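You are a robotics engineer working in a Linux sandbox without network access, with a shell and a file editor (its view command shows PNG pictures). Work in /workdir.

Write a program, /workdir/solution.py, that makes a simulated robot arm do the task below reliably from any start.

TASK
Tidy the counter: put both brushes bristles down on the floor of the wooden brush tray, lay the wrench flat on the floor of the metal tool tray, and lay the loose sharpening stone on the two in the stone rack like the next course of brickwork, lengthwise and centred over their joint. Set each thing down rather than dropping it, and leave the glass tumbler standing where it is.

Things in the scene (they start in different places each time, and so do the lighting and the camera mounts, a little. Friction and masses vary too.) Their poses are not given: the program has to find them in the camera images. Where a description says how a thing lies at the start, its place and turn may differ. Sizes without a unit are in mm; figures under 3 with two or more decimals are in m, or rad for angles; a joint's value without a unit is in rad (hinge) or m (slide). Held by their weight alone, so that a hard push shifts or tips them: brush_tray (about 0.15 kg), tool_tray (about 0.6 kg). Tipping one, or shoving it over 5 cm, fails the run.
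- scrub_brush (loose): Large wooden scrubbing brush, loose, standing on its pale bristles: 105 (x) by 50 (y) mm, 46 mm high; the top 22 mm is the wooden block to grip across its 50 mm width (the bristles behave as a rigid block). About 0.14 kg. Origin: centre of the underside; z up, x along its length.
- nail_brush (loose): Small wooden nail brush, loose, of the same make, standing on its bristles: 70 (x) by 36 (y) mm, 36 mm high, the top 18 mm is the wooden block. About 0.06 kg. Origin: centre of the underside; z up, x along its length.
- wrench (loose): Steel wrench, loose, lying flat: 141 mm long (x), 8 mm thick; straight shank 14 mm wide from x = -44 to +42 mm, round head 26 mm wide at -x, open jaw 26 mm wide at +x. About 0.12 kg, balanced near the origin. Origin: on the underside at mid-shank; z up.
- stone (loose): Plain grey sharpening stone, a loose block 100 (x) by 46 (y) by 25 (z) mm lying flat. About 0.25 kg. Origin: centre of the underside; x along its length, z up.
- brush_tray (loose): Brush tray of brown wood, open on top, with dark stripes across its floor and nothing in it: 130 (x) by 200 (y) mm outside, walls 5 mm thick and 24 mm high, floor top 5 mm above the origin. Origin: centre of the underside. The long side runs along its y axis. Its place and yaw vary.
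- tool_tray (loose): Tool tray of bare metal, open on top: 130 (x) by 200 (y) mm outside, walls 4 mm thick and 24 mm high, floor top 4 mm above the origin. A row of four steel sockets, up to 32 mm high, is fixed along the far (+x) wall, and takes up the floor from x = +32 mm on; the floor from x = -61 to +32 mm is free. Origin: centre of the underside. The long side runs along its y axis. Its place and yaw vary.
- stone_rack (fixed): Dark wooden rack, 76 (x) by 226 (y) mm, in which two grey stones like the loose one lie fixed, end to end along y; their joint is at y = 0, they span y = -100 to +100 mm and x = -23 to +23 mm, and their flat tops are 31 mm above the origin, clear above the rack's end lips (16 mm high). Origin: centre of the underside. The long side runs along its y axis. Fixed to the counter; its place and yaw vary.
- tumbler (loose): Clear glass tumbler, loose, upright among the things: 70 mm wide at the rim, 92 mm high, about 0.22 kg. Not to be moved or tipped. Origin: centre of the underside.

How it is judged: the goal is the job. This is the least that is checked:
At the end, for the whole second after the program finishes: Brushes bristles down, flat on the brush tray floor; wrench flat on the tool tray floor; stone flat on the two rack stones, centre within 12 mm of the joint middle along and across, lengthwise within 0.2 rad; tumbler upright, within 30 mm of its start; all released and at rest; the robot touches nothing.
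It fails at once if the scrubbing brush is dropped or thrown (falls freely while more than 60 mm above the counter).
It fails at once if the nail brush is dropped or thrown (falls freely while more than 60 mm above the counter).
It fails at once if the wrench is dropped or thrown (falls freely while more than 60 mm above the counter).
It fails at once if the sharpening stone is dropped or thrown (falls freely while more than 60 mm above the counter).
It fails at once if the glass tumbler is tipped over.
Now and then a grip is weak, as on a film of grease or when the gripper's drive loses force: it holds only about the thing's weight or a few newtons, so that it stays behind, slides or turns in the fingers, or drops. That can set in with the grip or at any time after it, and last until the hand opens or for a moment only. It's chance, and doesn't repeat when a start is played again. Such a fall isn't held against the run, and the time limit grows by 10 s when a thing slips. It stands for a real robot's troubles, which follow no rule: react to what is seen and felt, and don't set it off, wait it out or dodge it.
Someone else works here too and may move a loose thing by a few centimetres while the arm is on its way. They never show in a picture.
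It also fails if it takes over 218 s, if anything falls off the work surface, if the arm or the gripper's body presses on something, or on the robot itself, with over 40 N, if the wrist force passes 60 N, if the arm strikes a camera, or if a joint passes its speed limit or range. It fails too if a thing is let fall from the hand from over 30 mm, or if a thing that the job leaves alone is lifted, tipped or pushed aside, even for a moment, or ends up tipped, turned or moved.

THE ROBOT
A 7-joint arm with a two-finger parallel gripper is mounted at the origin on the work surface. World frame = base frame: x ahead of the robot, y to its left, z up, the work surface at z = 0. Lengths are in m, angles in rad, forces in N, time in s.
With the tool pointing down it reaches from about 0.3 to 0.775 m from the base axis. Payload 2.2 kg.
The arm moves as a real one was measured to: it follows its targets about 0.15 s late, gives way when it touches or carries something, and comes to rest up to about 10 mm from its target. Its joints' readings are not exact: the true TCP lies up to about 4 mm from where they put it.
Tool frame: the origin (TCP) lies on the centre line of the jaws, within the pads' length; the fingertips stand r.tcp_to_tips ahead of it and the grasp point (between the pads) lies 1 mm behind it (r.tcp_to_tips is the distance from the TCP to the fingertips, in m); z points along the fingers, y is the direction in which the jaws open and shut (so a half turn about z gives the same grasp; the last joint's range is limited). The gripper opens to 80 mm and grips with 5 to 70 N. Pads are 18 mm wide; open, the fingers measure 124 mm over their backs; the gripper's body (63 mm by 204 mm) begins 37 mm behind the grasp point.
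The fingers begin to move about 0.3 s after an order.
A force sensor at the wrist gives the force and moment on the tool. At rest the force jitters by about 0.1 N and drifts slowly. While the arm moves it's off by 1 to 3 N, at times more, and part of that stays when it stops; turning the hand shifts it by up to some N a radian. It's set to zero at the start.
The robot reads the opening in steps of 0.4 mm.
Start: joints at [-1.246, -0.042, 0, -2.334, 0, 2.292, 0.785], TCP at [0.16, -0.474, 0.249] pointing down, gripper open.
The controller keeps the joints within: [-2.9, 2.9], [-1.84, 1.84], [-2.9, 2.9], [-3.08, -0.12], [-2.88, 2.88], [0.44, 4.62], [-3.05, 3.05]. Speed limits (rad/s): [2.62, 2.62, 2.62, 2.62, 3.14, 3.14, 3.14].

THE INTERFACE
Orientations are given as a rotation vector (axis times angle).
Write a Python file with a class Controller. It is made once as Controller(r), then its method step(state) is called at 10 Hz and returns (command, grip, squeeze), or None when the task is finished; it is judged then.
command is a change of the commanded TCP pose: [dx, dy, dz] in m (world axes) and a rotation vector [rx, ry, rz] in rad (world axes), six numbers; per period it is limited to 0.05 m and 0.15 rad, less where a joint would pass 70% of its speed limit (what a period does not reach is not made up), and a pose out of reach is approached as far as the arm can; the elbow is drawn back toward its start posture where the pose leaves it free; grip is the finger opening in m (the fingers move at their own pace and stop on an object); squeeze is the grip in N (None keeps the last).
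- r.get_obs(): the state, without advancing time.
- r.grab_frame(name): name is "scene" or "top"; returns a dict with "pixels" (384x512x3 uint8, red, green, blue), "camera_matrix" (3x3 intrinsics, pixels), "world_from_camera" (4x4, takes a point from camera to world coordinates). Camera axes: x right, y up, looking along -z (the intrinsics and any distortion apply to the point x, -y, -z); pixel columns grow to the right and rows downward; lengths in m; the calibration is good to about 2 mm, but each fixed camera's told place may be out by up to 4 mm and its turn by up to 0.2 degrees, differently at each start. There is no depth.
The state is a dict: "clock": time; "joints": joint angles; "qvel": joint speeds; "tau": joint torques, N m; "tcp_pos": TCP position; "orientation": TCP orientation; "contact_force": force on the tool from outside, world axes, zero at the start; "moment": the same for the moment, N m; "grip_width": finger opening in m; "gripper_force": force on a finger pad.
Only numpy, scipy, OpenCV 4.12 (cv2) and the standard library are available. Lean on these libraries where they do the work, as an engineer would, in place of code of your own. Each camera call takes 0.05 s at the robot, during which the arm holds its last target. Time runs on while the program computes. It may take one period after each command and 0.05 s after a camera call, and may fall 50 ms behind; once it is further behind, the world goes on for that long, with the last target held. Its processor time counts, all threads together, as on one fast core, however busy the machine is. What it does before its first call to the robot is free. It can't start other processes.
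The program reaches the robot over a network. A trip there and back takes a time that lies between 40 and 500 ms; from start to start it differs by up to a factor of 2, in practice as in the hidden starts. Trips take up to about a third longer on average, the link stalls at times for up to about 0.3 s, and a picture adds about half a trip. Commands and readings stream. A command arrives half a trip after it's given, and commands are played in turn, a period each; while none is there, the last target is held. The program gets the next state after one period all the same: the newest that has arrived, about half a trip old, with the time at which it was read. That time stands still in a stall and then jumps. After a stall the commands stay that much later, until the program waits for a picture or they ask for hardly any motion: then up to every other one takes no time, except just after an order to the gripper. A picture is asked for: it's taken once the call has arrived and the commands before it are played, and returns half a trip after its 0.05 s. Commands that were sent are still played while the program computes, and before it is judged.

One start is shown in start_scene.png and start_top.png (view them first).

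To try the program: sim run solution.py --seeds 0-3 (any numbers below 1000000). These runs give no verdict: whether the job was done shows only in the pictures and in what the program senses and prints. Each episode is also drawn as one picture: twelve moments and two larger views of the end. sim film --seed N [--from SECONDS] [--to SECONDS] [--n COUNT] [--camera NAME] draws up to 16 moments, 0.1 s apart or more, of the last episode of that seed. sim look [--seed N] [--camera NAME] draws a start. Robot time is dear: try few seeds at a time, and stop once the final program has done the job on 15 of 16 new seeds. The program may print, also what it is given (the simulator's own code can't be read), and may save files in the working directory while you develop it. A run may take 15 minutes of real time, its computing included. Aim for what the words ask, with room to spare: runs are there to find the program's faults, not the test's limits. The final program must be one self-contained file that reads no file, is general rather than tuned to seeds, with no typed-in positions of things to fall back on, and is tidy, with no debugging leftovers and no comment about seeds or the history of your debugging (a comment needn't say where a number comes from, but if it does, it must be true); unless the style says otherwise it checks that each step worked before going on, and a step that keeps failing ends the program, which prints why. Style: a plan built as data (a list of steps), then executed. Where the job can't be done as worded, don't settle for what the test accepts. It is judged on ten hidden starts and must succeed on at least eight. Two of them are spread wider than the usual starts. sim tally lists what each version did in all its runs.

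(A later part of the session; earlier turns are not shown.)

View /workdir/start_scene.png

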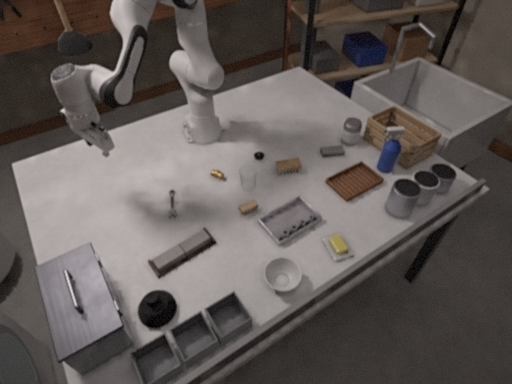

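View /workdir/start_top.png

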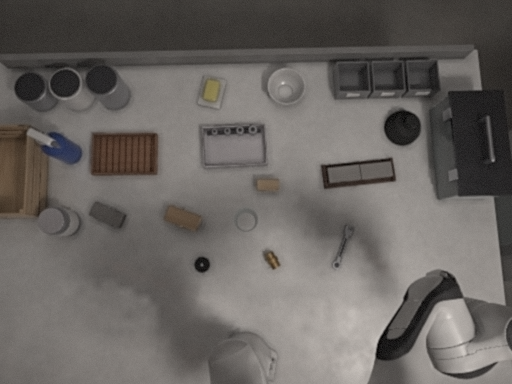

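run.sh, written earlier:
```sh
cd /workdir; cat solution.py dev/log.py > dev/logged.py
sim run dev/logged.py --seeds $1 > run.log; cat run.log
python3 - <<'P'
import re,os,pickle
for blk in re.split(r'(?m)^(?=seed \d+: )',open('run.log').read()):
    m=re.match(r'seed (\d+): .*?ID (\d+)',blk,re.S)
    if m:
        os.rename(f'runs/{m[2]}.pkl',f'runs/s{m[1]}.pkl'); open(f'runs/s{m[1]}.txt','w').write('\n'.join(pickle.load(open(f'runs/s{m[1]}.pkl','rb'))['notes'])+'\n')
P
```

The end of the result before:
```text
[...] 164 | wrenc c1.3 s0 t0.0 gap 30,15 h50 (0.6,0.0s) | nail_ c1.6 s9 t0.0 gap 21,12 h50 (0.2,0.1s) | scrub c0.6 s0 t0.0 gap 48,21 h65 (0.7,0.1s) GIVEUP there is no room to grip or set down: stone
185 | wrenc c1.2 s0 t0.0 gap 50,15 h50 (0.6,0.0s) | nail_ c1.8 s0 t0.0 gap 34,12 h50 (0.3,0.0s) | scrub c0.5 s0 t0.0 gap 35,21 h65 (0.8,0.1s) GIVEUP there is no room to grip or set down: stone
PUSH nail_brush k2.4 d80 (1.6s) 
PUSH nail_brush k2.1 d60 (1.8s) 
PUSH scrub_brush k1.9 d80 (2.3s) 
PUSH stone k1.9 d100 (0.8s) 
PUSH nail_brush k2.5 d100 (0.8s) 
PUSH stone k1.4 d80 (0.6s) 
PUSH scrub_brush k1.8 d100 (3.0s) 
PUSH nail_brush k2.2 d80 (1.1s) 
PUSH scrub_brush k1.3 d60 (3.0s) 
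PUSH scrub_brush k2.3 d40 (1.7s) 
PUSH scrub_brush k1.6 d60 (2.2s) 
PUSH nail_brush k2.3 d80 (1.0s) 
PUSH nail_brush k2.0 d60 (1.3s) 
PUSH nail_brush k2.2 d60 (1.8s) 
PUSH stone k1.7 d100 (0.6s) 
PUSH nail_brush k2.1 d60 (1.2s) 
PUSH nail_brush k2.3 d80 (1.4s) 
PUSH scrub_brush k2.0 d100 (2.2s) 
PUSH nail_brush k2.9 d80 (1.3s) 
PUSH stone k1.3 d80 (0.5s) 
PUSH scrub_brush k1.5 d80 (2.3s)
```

```bash
cd /workdir; export OMP_NUM_THREADS=1 OPENBLAS_NUM_THREADS=1; cat > dev/ed.py <<'E'
s=open('/workdir/solution.py').read()
def rep(a,b):
    global s
    assert s.count(a)>=1,a
    s=s.replace(a,b)
def between(a,b,new):
    global s
    i=s.index(a);j=s.index(b,i) if b else len(s);s=s[:i]+new+s[j:]
def save(): open('/workdir/solution.py','w').write(s)
E
PYTHONPATH=dev python3 - <<'E'
from ed import *
between('    for (offset, width), side, tilt, play in','def seat_options','''    for (offset, width), side, tilt in product(grips, (1, -1), TILTS):
        if side < 0 and not offset:
            continue
        pad_depth = TIP * np.cos(tilt) + 0.009 * abs(np.sin(tilt))
        rise = (pad_depth - TIP) * (1 if thing.name == "wrench" else 0.5)
        variants = []
        for play, surcharge in ((0.030, 0), (0.020, 0.7)):
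            grasp = Grasp(side * offset, height + rise, tilt, width, min(width + play, MAX_OPENING))
            variants.append((hand_cost(grasp, thing, obstacles) + surcharge, grasp))
            if variants[0][0] < 0.7:
                break
        cost, grasp = min(variants, key=cost_of)
        options.append((cost + (offset / 0.04) ** 2 + abs(tilt) / 0.4, grasp))
    return feasible(options)


''')
rep('def hand_cost(','''def cost_of(option):
    return option[0]


def feasible(options):
    """The options, which start with their cost, that are possible at all, cheapest first."""
    return sorted((option for option in options if cost_of(option) < np.inf), key=cost_of)


def hand_cost(''')
rep('return sorted((option for option in options if option[0] < np.inf), key=lambda option: option[0])[:12]','return feasible(options)[:12]')
rep('''    for cost, goal in sorted(options, key=lambda option: option[0])[:4]:
        if cost < np.inf and reachable''','''    for cost, goal in feasible(options)[:4]:
        if reachable''')
rep('in grasp_options(thing, obstacles)[:12]:','in grasp_options(thing, obstacles):')
rep('sorted(options, key=lambda option: option[0])[:3]','feasible(options)[:3]')
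rep('min(option[0] for option in options)','min(map(cost_of, options))')
rep('min(options, key=lambda option: option[0])','min(options, key=cost_of)')
between('        if cost < np.inf and np.hypot(*goal.pos[:2])','    for _, push in feasible','''        if np.hypot(*goal.pos[:2]) > 0.33 and abs(goal.pos[1]) < 0.48:
            height, grips = GRIPS[name]
            width = grips[0][1]
            plain_grip = min(hand_cost(Grasp(offset, height, 0, width, width + 0.03), goal, obstacles) + 30 * abs(offset)
                             for offset in (0, -0.02, 0.02))
            options.append((cost + min(plain_grip, 10), Push(cost, start, end, goal)))
''')
save()
E
python3 dev/t3.py | grep -E 'PUSH|GIVE| c([4-9]|1[0-9])\.';  python3 dev/t3.py synth.pkl > synth.log; grep -c GIVEUP synth.log; grep -c PUSH synth.log; grep -E 'GIVEUP| c([6-9]|1[0-9])\.' synth.log; grep -oE '\([0-9.]+' synth.log | tr -d '(' | sort -n | tail -5; bash dev/run.sh 10-12
```

```text
 1 | wrenc c1.7 s0 t0.0 gap 20,11 h50 (0.6,0.0s) | PUSH nail_brush k2.4 d80 (1.7s) | nail_ c1.5 s0 t0.0 gap 33,12 h50 (0.5,0.0s) | scrub c1.6 s-40 t0.0 gap 19,21 h65 (0.7,0.1s) | stone c0.5 s0 t0.0 gap 50,16 h61 (0.0,0.0s)
10 | wrenc c4.2 s57 t0.0 gap 14,10 h80 (0.2,0.2s) | nail_ c1.4 s0 t0.0 gap 50,12 h50 (0.5,0.0s) | scrub c0.5 s0 t0.0 gap 50,21 h65 (0.8,0.1s) | stone c2.6 s38 t0.4 gap 18,15 h61 (0.1,0.0s)
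12 | wrenc c1.7 s0 t0.0 gap 24,11 h80 (0.4,0.1s) | nail_ c1.5 s0 t0.0 gap 50,12 h50 (0.2,0.0s) | PUSH scrub_brush k1.7 d40 (1.8s) | scrub c1.4 s33 t0.0 gap 17,21 h65 (0.6,0.1s) | stone c0.5 s0 t0.0 gap 42,16 h61 (0.1,0.0s)
17 | wrenc c4.5 s-57 t0.0 gap 14,10 h65 (0.1,0.1s) | nail_ c2.2 s-9 t0.0 gap 15,12 h50 (0.3,0.0s) | scrub c0.7 s0 t0.0 gap 50,21 h50 (0.6,0.0s) | stone c0.6 s0 t0.0 gap 44,16 h61 (0.1,0.0s)
20 | wrenc c1.5 s0 t0.0 gap 23,11 h50 (0.5,0.0s) | nail_ c4.1 s-17 t-0.6 gap 14,10 h50 (0.4,0.0s) | scrub c0.6 s-12 t0.0 gap 19,21 h50 (0.6,0.0s) | stone c0.4 s0 t0.0 gap 50,16 h76 (0.0,0.1s)
21 | wrenc c4.7 s57 t0.2 gap 20,9 h50 (0.2,0.0s) | nail_ c1.4 s0 t0.0 gap 50,12 h50 (0.2,0.0s) | scrub c0.5 s0 t0.0 gap 49,21 h65 (0.6,0.1s) | stone c1.7 s-12 t0.0 gap 15,16 h61 (0.0,0.0s)
22 | wrenc c1.7 s15 t0.0 gap 22,12 h50 (0.5,0.0s) | nail_ c1.6 s0 t0.0 gap 40,12 h50 (0.6,0.0s) | scrub c4.3 s-40 t-0.6 gap 11,20 h80 (0.7,0.2s) | stone c0.3 s0 t0.0 gap 34,16 h61 (0.0,0.0s)
0
21
18 | wrenc c6.5 s57 t0.6 gap 14,9 h65 (0.1,0.1s) | nail_ c1.4 s0 t0.0 gap 33,12 h50 (0.5,0.0s) | scrub c0.5 s0 t0.0 gap 50,21 h50 (0.6,0.0s) | stone c0.3 s0 t0.0 gap 34,16 h76 (0.0,0.1s)
99 | nail_ c1.5 s0 t0.0 gap 21,12 h50 (0.4,0.0s) | scrub c0.5 s0 t0.0 gap 45,21 h65 (0.8,0.1s) | stone c0.5 s0 t0.0 gap 33,16 h61 (0.2,0.0s) | wrenc c7.5 s-57 t-0.4 gap 10,9 h100 (0.1,0.2s)
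1.9
2.0
2.0
2.1
4.2
seed 10: ran (143.47 s, 12.04 s of it while the program computed)
  peaks (forces smoothed over 0.04 s; joint_speed as a share of its limit): {'wrist_N': 11.74, 'joint_speed': 0.67}
  printed:
    [ 11.8 s] wrench: moved meanwhile: wrench
    [ 31.6 s] wrench: aiming anew; it sits askew in the hand
    [ 40.7 s] wrench set down
    ID 56522359
    [ 50.7 s] nail_brush: it slipped out of the fingers
    [ 82.1 s] nail_brush set down
    [104.8 s] scrub_brush set down
    [135.4 s] stone set down
    [141.3 s] done: everything is in its place
seed 11: ran (154.42 s, 11.22 s of it while the program computed)
  peaks (forces smoothed over 0.04 s; joint_speed as a share of its limit): {'wrist_N': 12.5, 'joint_speed': 0.39}
  printed:
    [ 27.8 s] wrench set down
    ID 59484710
    [ 49.7 s] nail_brush set down
    [ 70.0 s] scrub_brush set down
    [ 95.6 s] stone set down
    [111.6 s] wrench: the fingers closed to 4 mm
    [128.8 s] wrench: the fingers closed to 4 mm
    [146.2 s] wrench: the fingers closed to 4 mm
    [152.3 s] done: everything is in its place
seed 12: ran (137.97 s, 9.64 s of it while the program computed)
  peaks (forces smoothed over 0.04 s; joint_speed as a share of its limit): {'wrist_N': 12.17, 'joint_speed': 0.41}
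  printed:
    [ 32.0 s] wrench set down
    ID 58313287
    [ 54.6 s] nail_brush set down
    [ 68.7 s] scrub_brush slid clear of its neighbours
    [102.8 s] scrub_brush set down
    [130.8 s] stone set down
    [135.7 s] done: everything is in its place
seed 10 drawn, picture: /workdir/pics/film_29_10.png
seed 11 drawn, picture: /workdir/pics/film_29_11.png
seed 12 drawn, picture: /workdir/pics/film_29_12.png
3 run
```

```bash
cd /workdir; cat runs/s10.txt | cut -c1-170; grep -E 'wrench|shift|dz' runs/s11.txt; grep -E 'shift|dz|scrub' runs/s12.txt; python3 dev/crops.py 11 tool_tray 20 114 a.png;python3 dev/crops.py 10 tool_tray 25 42 b.png;python3 dev/crops.py 10 tumbler 0 30 c.png; python3 -c "
import cv2,numpy as np;cv2.imwrite('z.png',np.vstack([cv2.imread('a.png')[-900:],cv2.imread('b.png'),cv2.imread('c.png')]))"
```

View /workdir/z.png

View /workdir/pics/film_29_10.png

```text
0.0 >> discover tcp [ 159.2 -472.7  248.3] err [ 0.   0.   0.  -2.3 -0.8  0. ] F [0. 0. 0.] w 80.5 gf 0
7.6 >> travel tcp [ 159.2 -472.7  248.3] err [-0.   0.  -0.  -2.3 -0.8  0. ] F [ 0.2 -0.  -0.2] w 80.1 gf 0
10.8 >> confirm_scene tcp [417.2 216.5 145.2] err [-64.7  60.   -5.2  -7.4 -46.4  -3.1] F [-1.9 -1.1 -0.9] w 55.9 gf 0
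11.8 confirm_scene wrench moved share 1.00 score 0.52->0.51 d [ 14.  -10.4   0. ] dyaw 0.07
11.8 confirm_scene stone seen share 1.00 score 0.98->1.07 d [ 2.5 -0.7  0. ] dyaw -0.03
!! wrench: moved meanwhile: wrench
12.3 >> travel tcp [353.  274.2 135.8] err [ -0.5   2.3   4.2  14.  -26.8 -12.2] F [0.  0.1 0.2] w 55.9 gf 0
16.4 >> confirm_scene tcp [361.  264.9 135.5] err [  1.8  -0.8   4.5 -30.3 -22.9 268.7] F [ 1.7 -0.2  0.6] w 55.9 gf 0
17.4 confirm_scene wrench seen share 1.00 score 0.51->0.44 d [-0.5 -0.5  0. ] dyaw 0.00
17.4 confirm_scene stone seen share 1.00 score 0.98->1.06 d [ 2.9 -1.   0. ] dyaw -0.03
17.4 >> lower tcp [362.8 262.8 136.6] err [-0.   1.3  3.4  9.7 -7.1 34.8] F [ 1.4 -0.7  0.4] w 55.9 gf 0
19.0 >> confirm_scene tcp [358.9 259.8  77. ] err [  3.8   4.3 -39.   -5.6  -9.4  -9.8] F [ 1.6 -0.5 -0.6] w 55.9 gf 0
19.9 confirm_scene wrench seen share 1.00 score 0.51->0.39 d [-2.3  0.5  0. ] dyaw 0.05
19.9 confirm_scene stone seen share 1.00 score 0.98->1.05 d [ 2.9 -1.1  0. ] dyaw -0.05
19.9 >> reach_surface tcp [366.2 265.8  42.7] err [-3.4 -1.7 -4.7  0.2  4.  -5. ] F [ 1.2 -0.5  0. ] w 55.9 gf 0
19.9 >> reach tcp [366.2 265.8  42.7] err [-3.4 -1.7 -4.7  0.2  4.  -5. ] F [ 1.2 -0.5  0. ] w 55.9 gf 0
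24.4 >> grip tcp [362.1 263.8  11.9] err [ 0.7  0.3 -0.2  1.9 10.8  8.8] F [-1.4 -1.7  9.5] w 55.9 gf 5
   Grasp(offset=0.057, height=np.float64(0.011684467179832745), tilt=0.6, width=0.026, opening=0.055999999999999994, half_turns=0) cost 5.9 goal [ 564.3 -278.6    4. ]
25.8 >> carry tcp [363.6 264.8  12.8] err [-0.8 -0.7 -1.1 -1.7  8.7 10.6] F [ 0.5 -1.1  1. ] w 22.7 gf 50
30.7 >> confirm_goal tcp [ 592.1 -181.5   85.3] err [-30.8 -40.2   6.4  11.9 -12.2  -7.5] F [ 2.2  0.3 -1.7] w 22.3 gf 50
31.6 confirm_goal tool_tray seen share 0.67 score 0.63->0.57 d [-2.3 -2.7  0. ] dyaw 0.05
!! wrench: aiming anew; it sits askew in the hand
31.6 >> carry tcp [ 561.8 -223.3   87. ] err [ -0.4   1.6   4.7   7.1 -13.   23.2] F [ 1.5 -0.9 -1.6] w 22.3 gf 50
32.9 >> set_down tcp [ 558.  -221.6   66. ] err [ 3.300e+00 -2.130e+01 -4.300e+00 -1.000e-01 -1.070e+01  2.632e+02] F [ 1.6 -0.7 -1.8] w 22.3 gf 50
37.2 >> release tcp [ 564.1 -244.1   17.9] err [-2.8  1.3 -2.   0.2  4.9  3.1] F [ 0.1 -0.2  5.2] w 22.3 gf 50
   dz 2.2
39.7 >> confirm_placed tcp [ 562.6 -245.7   70.5] err [ -1.3   2.9  69.5  10.8  13.1 -22.9] F [ 0.6 -0.7 -0. ] w 55.9 gf 0
40.7 confirm_placed wrench seen share 1.00 score 0.00->0.72 d [-6.  -3.1  0. ] dyaw 0.02
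!! wrench set down
41.5 >> travel tcp [ 558.4 -239.9  135.1] err [ 3.  -2.9  4.9 -8.5  2.7 -4.3] F [ 1.2 -0.8  0.3] w 55.9 gf 0
42.5 >> confirm_scene tcp [ 488.7 -313.9  122.1] err [-140.2  -61.7   17.9  423.3  140.1  204.2] F [ 0.2 -2.2  0.9] w 66.2 gf 0
43.4 confirm_scene nail_brush seen share 1.00 score 0.97->0.96 d [ 1.3 -0.3  0. ] dyaw 0.00
43.4 >> lower tcp [ 358.3 -372.4  136.2] err [-9.9 -3.2  3.8 36.7  1.8 16.4] F [ 1.3 -0.4 -0. ] w 66.2 gf 0
44.7 >> confirm_scene tcp [ 346.8 -371.6  109.8] err [  1.6  -3.9 -43.8   2.8  -9.5   8. ] F [ 2.  -0.2  0.5] w 66.2 gf 0
45.5 confirm_scene nail_brush seen share 0.56 score 0.97->1.02 d [0.4 1.9 0. ] dyaw -0.05
45.5 >> reach tcp [ 352.6 -373.8   68.6] err [-4.2 -1.7 -2.6  1.5 -1.6  2.7] F [ 1.2 -0.7  0.3] w 66.2 gf 0
48.2 >> grip tcp [ 347.3 -376.1   30.6] err [ 1.1  0.6 -0.6 -1.8  2.1  5.5] F [ 1.4 -0.5 -0.4] w 66.2 gf 0
   Grasp(offset=0, height=np.float64(0.03), tilt=0, width=0.036, opening=0.066, half_turns=1) cost 1.4 goal [511.2 298.3   5. ]
49.5 >> carry tcp [ 350.9 -375.4   30.9] err [ -2.4  -0.2  -0.9  -0.6   4.1 -12.5] F [ 1.  -0.3  1.1] w 35.9 gf 37
!! nail_brush: it slipped out of the fingers
50.7 >> let_go tcp [ 353.8 -377.7   62.4] err [12.2 10.7 17.6  2.8 11.5  5.8] F [ 1.6 -0.6  0.7] w 5.7 gf 0
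51.8 >> survey tcp [ 370.4 -361.3   76.2] err [-4.4 -5.7  3.8  1.9 15.7 -7.8] F [ 1.  -0.2 -0.1] w 18.5 gf 0
51.8 >> travel tcp [ 370.4 -361.3   76.2] err [-4.4 -5.7  3.8  1.9 15.7 -7.8] F [ 1.  -0.2 -0.1] w 18.5 gf 0
59.1 survey brush_tray seen share 2.00 score 0.95->0.95 d [-0.1  0.   0. ] dyaw 0.00
59.1 survey tool_tray seen share 2.00 score 0.63->0.62 d [-7.8  0.3  0. ] dyaw 0.04
59.1 survey tumbler seen share 2.00 score 0.88->0.89 d [-0.2  0.   0. ] dyaw 0.00
59.1 survey wrench seen share 2.00 score 0.00->0.79 d [-6.4 -2.4  0. ] dyaw 0.02
59.1 survey scrub_brush seen share 2.00 score 1.03->1.03 d [-0.4  0.4  0. ] dyaw 0.00
59.1 survey stone seen share 2.00 score 0.98->0.98 d [-0.3  0.4  0. ] dyaw -0.03
   shift [5.2 1.6 0. ] stone-in-rack [-213.2  -31.2    0. ] -0.98
60.8 >> travel tcp [ 170.3 -469.8  242.4] err [-11.2  -2.9   5.9  -6.9   7.3  -0.5] F [ 0.1 -0.4  0.2] w 26.1 gf 0
61.8 >> confirm_scene tcp [ 236.9 -436.7  216.6] err [120.7  66.8 -76.6 -28.  -15.4 186.3] F [-1.3 -1.7 -0.4] w 59.3 gf 0
62.7 confirm_scene nail_brush seen share 1.00 score 0.96->0.95 d [ 2.1 -1.5  0. ] dyaw 0.00
62.7 >> lower tcp [ 363.6 -359.8  140.7] err [ -5.9 -10.1  -0.7 -30.4 -14.2   8.6] F [ 0.2 -0.4  0.2] w 66.2 gf 0
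63.9 >> confirm_scene tcp [ 360.  -370.6  110.7] err [ -2.3   0.7 -44.7 -10.4  -3.7  16.3] F [-1.1  0.4  0.2] w 66.2 gf 0
64.8 confirm_scene nail_brush seen share 0.59 score 0.96->1.02 d [1.5 1.9 0. ] dyaw -0.09
64.8 >> reach tcp [ 361.3 -367.2   67.8] err [-3.6 -2.7 -1.8 -7.1 -0.5  5. ] F [-0.1 -0.1  0.1] w 66.2 gf 0
67.3 >> grip tcp [ 356.3 -370.4   31.2] err [ 1.4  0.5 -1.2 -0.6 -1.5  9.3] F [ 0.2 -0.3 -0.3] w 66.2 gf 0
   Grasp(offset=0, height=np.float64(0.03), tilt=0, width=0.036, opening=0.066, half_turns=0) cost 1.4 goal [516.7 300.    5. ]
68.6 >> carry tcp [ 359.6 -369.7   31.5] err [-1.9 -0.2 -1.5  2.6 -1.1  2.4] F [-0.4 -0.5  0.5] w 35.5 gf 50
73.6 >> confirm_goal tcp [550.3 267.3  76.8] err [-33.5  32.7   3.2 -15.7 -24.   62.6] F [ 0.  -0.5  0.4] w 35.5 gf 50
74.5 confirm_goal brush_tray seen share 0.64 score 0.95->0.90 d [ 0.9 -0.6  0. ] dyaw -0.01
74.5 >> set_down tcp [527.1 304.4  74.2] err [-10.4  -4.4   5.8  -0.2 -24.    0.7] F [ 0.5 -1.  -0.7] w 35.5 gf 50
79.0 >> release tcp [516.1 300.2  36.9] err [ 0.6 -0.1 -2.  -0.   0.5  5.3] F [-1.1 -1.1  5.3] w 35.5 gf 50
   dz 1.9
81.2 >> confirm_placed tcp [521.5 302.2  69.4] err [-4.8 -2.2 70.6 -5.2 11.2  2. ] F [ 0.6 -1.2 -0.4] w 66.2 gf 0
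82.1 confirm_placed nail_brush seen share 1.00 score 0.00->0.93 d [2.3 7.4 0. ] dyaw 0.03
!! nail_brush set down
83.0 >> travel tcp [514.1 298.  134.5] err [2.6 2.  5.5 5.2 0.9 1.5] F [ 0.1 -0.7  0.1] w 66.2 gf 0
84.5 >> confirm_scene tcp [527.9  29.8 133.4] err [ -77.  -136.8    6.6   31.1  -47.4   98.4] F [-0.  -2.3  1.4] w 80.1 gf 0
85.5 confirm_scene scrub_brush seen share 0.92 score 1.03->0.98 d [ 0.7 -1.7  0. ] dyaw -0.01
85.5 confirm_scene stone seen share 1.00 score 0.98->1.05 d [ 2.3 -1.6  0. ] dyaw -0.02
85.5 >> lower tcp [ 458.5 -103.3  136.5] err [ -7.6  -3.8   3.5   8.6 -41.1  18.7] F [ 0.5 -0.8  0.3] w 80.1 gf 0
86.6 >> confirm_scene tcp [ 451.3 -106.6  118.1] err [ -0.4  -0.4 -42.1   9.4  -9.5   8.3] F [-0.9 -1.9  0.1] w 80.1 gf 0
87.6 confirm_scene scrub_brush seen share 0.60 score 1.03->1.01 d [-3.8 -3.   0. ] dyaw 0.03
87.6 confirm_scene stone seen share 0.77 score 0.98->1.06 d [ 2.2 -1.1  0. ] dyaw -0.04
87.6 >> reach tcp [ 454.8 -104.8   78.7] err [-3.9 -2.2 -2.7  5.9  4.5  1.1] F [ 0.5 -1.2 -0.1] w 80.1 gf 0
90.3 >> grip tcp [ 449.8 -107.6   37.6] err [ 1.1  0.6 -1.6 -1.1 -2.4  5.1] F [ 0.6 -0.9  0.1] w 80.1 gf 0
   Grasp(offset=0, height=np.float64(0.036), tilt=0, width=0.05, opening=0.08, half_turns=0) cost 0.5 goal [520.7 386.9   5. ]
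91.6 >> carry tcp [ 453.2 -105.9   37. ] err [-2.4 -1.1 -1.  -4.7  1.7  2.7] F [ 0.5 -1.2  0.7] w 49.9 gf 50
95.4 >> confirm_goal tcp [539.1 325.6 102.1] err [-18.4  61.3  -1.1  -9.3   3.2 215. ] F [ 2.7 -1.1  0. ] w 49.9 gf 50
96.3 confirm_goal brush_tray seen share 0.78 score 0.95->0.86 d [ 0.1 -2.3  0. ] dyaw 0.03
96.3 >> set_down tcp [526.4 387.7 100. ] err [-5.7 -0.7  1.   5.1  9.8 22.4] F [ 1.  -1.1 -1.4] w 49.9 gf 50
101.4 >> release tcp [520.7 387.   42.9] err [-0.  -0.1 -2.   0.2 -1.9  0.6] F [ 0.1 -1.6  5. ] w 49.9 gf 50
   dz 1.9
103.7 >> confirm_placed tcp [522.7 388.2  56.5] err [-2.1 -1.3 83.5 -6.7  9.2  0. ] F [ 0.7 -0.7 -0.9] w 80.1 gf 0
104.8 confirm_placed scrub_brush seen share 1.00 score 0.00->0.92 d [ 1.2 -2.9  0. ] dyaw -0.02
!! scrub_brush set down
104.8 >> survey tcp [519.3 385.6 134.7] err [1.4 1.3 5.3 0.8 5.6 0.4] F [ 1.1 -0.6  0.1] w 80.1 gf 0
104.8 >> travel tcp [519.3 385.6 134.7] err [1.4 1.3 5.3 0.8 5.6 0.4] F [ 1.1 -0.6  0.1] w 80.1 gf 0
110.8 survey brush_tray seen share 2.00 score 0.95->0.86 d [0.1 0.6 0. ] dyaw -0.00
110.8 survey tool_tray seen share 2.00 score 0.62->0.62 d [-0.1  0.   0. ] dyaw 0.00
110.8 survey tumbler seen share 2.00 score 0.89->0.89 d [ 0.1 -0.   0. ] dyaw 0.00
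110.8 survey wrench seen share 2.00 score 0.79->0.80 d [ 0.2 -0.4  0. ] dyaw -0.01
110.8 survey nail_brush seen share 2.00 score 0.00->0.93 d [7.  4.2 0. ] dyaw 0.01
110.8 survey scrub_brush seen share 2.00 score 0.00->0.91 d [ 5.2 -1.7  0. ] dyaw 0.01
110.8 survey stone seen share 2.00 score 0.98->0.98 d [0.4 0.  0. ] dyaw 0.02
   shift [-4.4 -3.5  0. ] stone-in-rack [-212.8  -31.2    0. ] -0.97
111.5 >> travel tcp [ 170.7 -472.4  243.4] err [-11.5  -0.3   4.9  -9.9   2.6   1.1] F [ 0.  -0.3  0. ] w 80.1 gf 0
114.0 >> confirm_scene tcp [469.9  18.6 154. ] err [-21.   79.3 -14.  -29.9  68.4 320.9] F [ 1.5  2.2 -0.3] w 76.0 gf 0
114.9 confirm_scene stone seen share 1.00 score 0.98->1.05 d [ 2.5 -1.5  0. ] dyaw -0.04
114.9 >> lower tcp [454.9 102.  139.5] err [-6.1 -4.1  0.5 -2.  13.6 30.3] F [ 0.5 -1.5  0.1] w 76.0 gf 0
116.2 >> confirm_scene tcp [450.2  98.3  97.8] err [ -1.4  -0.4 -42.8   4.1 -18.1  15.4] F [ 0.6  0.5 -0.9] w 76.0 gf 0
117.2 confirm_scene stone seen share 0.52 score 0.98->1.04 d [2.4 1.  0. ] dyaw 0.01
117.2 >> reach tcp [452.3  98.8  57.5] err [-3.4 -1.  -2.5  4.7 -7.8  1.3] F [ 0.8 -1.4  0.2] w 76.0 gf 0
120.9 >> grip tcp [448.7  97.9  19. ] err [ 0.1 -0.1 -1.6  2.2  4.2 -1.3] F [ 0.5 -0.7  0.3] w 76.0 gf 0
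   Grasp(offset=0.038, height=np.float64(0.017436626516400468), tilt=0.4, width=0.046, opening=0.076, half_turns=0) cost 2.7 goal [630.1 112.   31. ]
122.3 >> carry tcp [448.2  97.5  17.8] err [ 0.7  0.4 -0.3  1.6  0.1 -0.6] F [ 0.9 -1.2  0.1] w 45.7 gf 50
124.8 >> confirm_goal tcp [554.5 132.6  78.3] err [ 7.460e+01  1.740e+01  1.000e-01 -3.040e+01  2.690e+01  4.597e+02] F [ 0.9 -0.4 -4.8] w 45.7 gf 50
125.7 >> set_down tcp [631.5 154.5  75.4] err [ -2.4  -4.5   3.  -10.1   6.8  28.2] F [ 0.9 -0.8 -2.3] w 45.7 gf 50
132.2 >> release tcp [627.  150.4  49.9] err [ 2.1 -0.4 -2.   1.8 -1.4 -1.8] F [-0.6 -1.   4.3] w 45.7 gf 50
   dz 1.5
134.5 >> confirm_placed tcp [632.8 150.9  75.4] err [ -3.7  -0.9  64.6  -3.1   7.9 -11.2] F [ 1.2 -0.2  0.2] w 76.0 gf 0
135.4 confirm_placed stone seen share 1.00 score 0.00->0.82 d [ 3.7 -2.9  0. ] dyaw 0.09
!! stone set down
135.4 >> survey tcp [626.6 149.  136.7] err [ 2.5  1.1  3.3 -0.2 -2.6 -7. ] F [ 1.2 -0.8  0.1] w 76.0 gf 0
135.4 >> travel tcp [626.6 149.  136.7] err [ 2.5  1.1  3.3 -0.2 -2.6 -7. ] F [ 1.2 -0.8  0.1] w 76.0 gf 0
141.3 survey brush_tray seen share 2.00 score 0.86->0.85 d [ 0.1 -0.4  0. ] dyaw -0.00
141.3 survey tool_tray seen share 2.00 score 0.62->0.62 d [-0.  0.  0.] dyaw 0.00
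141.3 survey tumbler seen share 2.00 score 0.89->0.88 d [0.1 0.2 0. ] dyaw 0.00
141.3 survey wrench seen share 2.00 score 0.80->0.79 d [-0.2  0.   0. ] dyaw 0.00
141.3 survey nail_brush seen share 2.00 score 0.93->0.94 d [-0.3 -0.3  0. ] dyaw -0.02
141.3 survey scrub_brush seen share 2.00 score 0.91->0.90 d [ 0.1 -0.5  0. ] dyaw 0.00
141.3 survey stone seen share 2.00 score 0.00->0.90 d [-1.  -2.5  0. ] dyaw -0.01
   shift [0.9 0.  0. ] stone-in-rack [-3.1 -2.  31. ] -0.01
!! done: everything is in its place
8.7 confirm_scene wrench seen share 1.00 score 0.90->0.88 d [0. 0. 0.] dyaw 0.01
11.2 confirm_scene wrench seen share 0.55 score 0.90->0.93 d [-1.7  0.5  0. ] dyaw -0.02
   dz 3.5
27.8 confirm_placed wrench moved share 0.50 score 0.00->0.64 d [-45.9 -13.5   0. ] dyaw -0.11
!! wrench set down
   dz 1.1
   dz 1.6
75.4 survey wrench seen share 2.00 score 0.64->0.45 d [-9.1 -1.9  0. ] dyaw 0.10
   shift [4.4 0.7 0. ] stone-in-rack [-278.8 -484.9    0. ] 1.39
   dz 1.8
100.2 survey wrench seen share 2.00 score 0.40->0.44 d [-6.1  1.7  0. ] dyaw 0.07
   shift [ 0. -0.  0.] stone-in-rack [ 0.4  4.  31. ] 0.02
104.2 confirm_scene wrench seen share 0.76 score 0.44->0.54 d [3.1 1.5 0. ] dyaw -0.03
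106.5 confirm_scene wrench hidden share 0.26 score 0.44->0.32 d [ 4.4 -0.2  0. ] dyaw -0.07
!! wrench: the fingers closed to 4 mm
117.6 survey wrench seen share 2.00 score 0.44->0.47 d [-4.2 -0.   0. ] dyaw -0.02
   shift [0. 0. 0.] stone-in-rack [ 0.4  4.3 31. ] 0.02
121.5 confirm_scene wrench seen share 0.74 score 0.47->0.53 d [5.  5.3 0. ] dyaw -0.06
123.7 confirm_scene wrench hidden share 0.26 score 0.47->0.27 d [-1.4 -3.7  0. ] dyaw 0.06
!! wrench: the fingers closed to 4 mm
134.8 survey wrench seen share 2.00 score 0.47->0.47 d [-0.8  3.5  0. ] dyaw -0.04
   shift [0. 0. 0.] stone-in-rack [ 0.4  4.1 31. ] 0.02
138.6 confirm_scene wrench seen share 0.76 score 0.47->0.50 d [6.3 4.3 0. ] dyaw -0.03
140.8 confirm_scene wrench hidden share 0.24 score 0.47->0.28 d [ 7.3 -3.   0. ] dyaw -0.10
!! wrench: the fingers closed to 4 mm
152.3 survey wrench seen share 2.00 score 0.47->0.45 d [ 2.2 -5.5  0. ] dyaw 0.06
   shift [0. 0. 0.] stone-in-rack [-0.5  4.3 31. ] 0.01
   dz 3.9
   dz 1.6
59.9 confirm_scene scrub_brush seen share 1.00 score 0.97->0.90 d [ 5.6 -2.1  0. ] dyaw 0.11
61.9 confirm_scene scrub_brush seen share 1.00 score 0.97->0.88 d [ 5.6 -2.1  0. ] dyaw 0.11
!! scrub_brush slid clear of its neighbours
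76.0 survey scrub_brush seen share 2.00 score 0.97->0.95 d [5.1 1.4 0. ] dyaw -0.01
   shift [-0.8 -0.3  0. ] stone-in-rack [-212.5   84.     0. ] 0.84
82.2 confirm_scene scrub_brush seen share 1.00 score 0.95->0.92 d [ 5.5 -0.5  0. ] dyaw 0.08
84.2 confirm_scene scrub_brush seen share 0.73 score 0.95->0.87 d [2.7 2.5 0. ] dyaw 0.10
   dz -0.1
102.8 confirm_placed scrub_brush seen share 0.77 score 0.00->1.01 d [-6.7  0.5  0. ] dyaw 0.02
!! scrub_brush set down
108.9 survey scrub_brush seen share 2.00 score 0.00->0.98 d [ 1.3 -0.4  0. ] dyaw -0.01
   shift [-1.  -0.1  0. ] stone-in-rack [-212.6   84.1    0. ] 0.84
   dz 2.0
135.7 survey scrub_brush seen share 2.00 score 0.98->0.99 d [ 0.  -0.4  0. ] dyaw 0.01
   shift [-1.6 -0.1  0. ] stone-in-rack [ 2.9  1.7 31. ] -0.03
```

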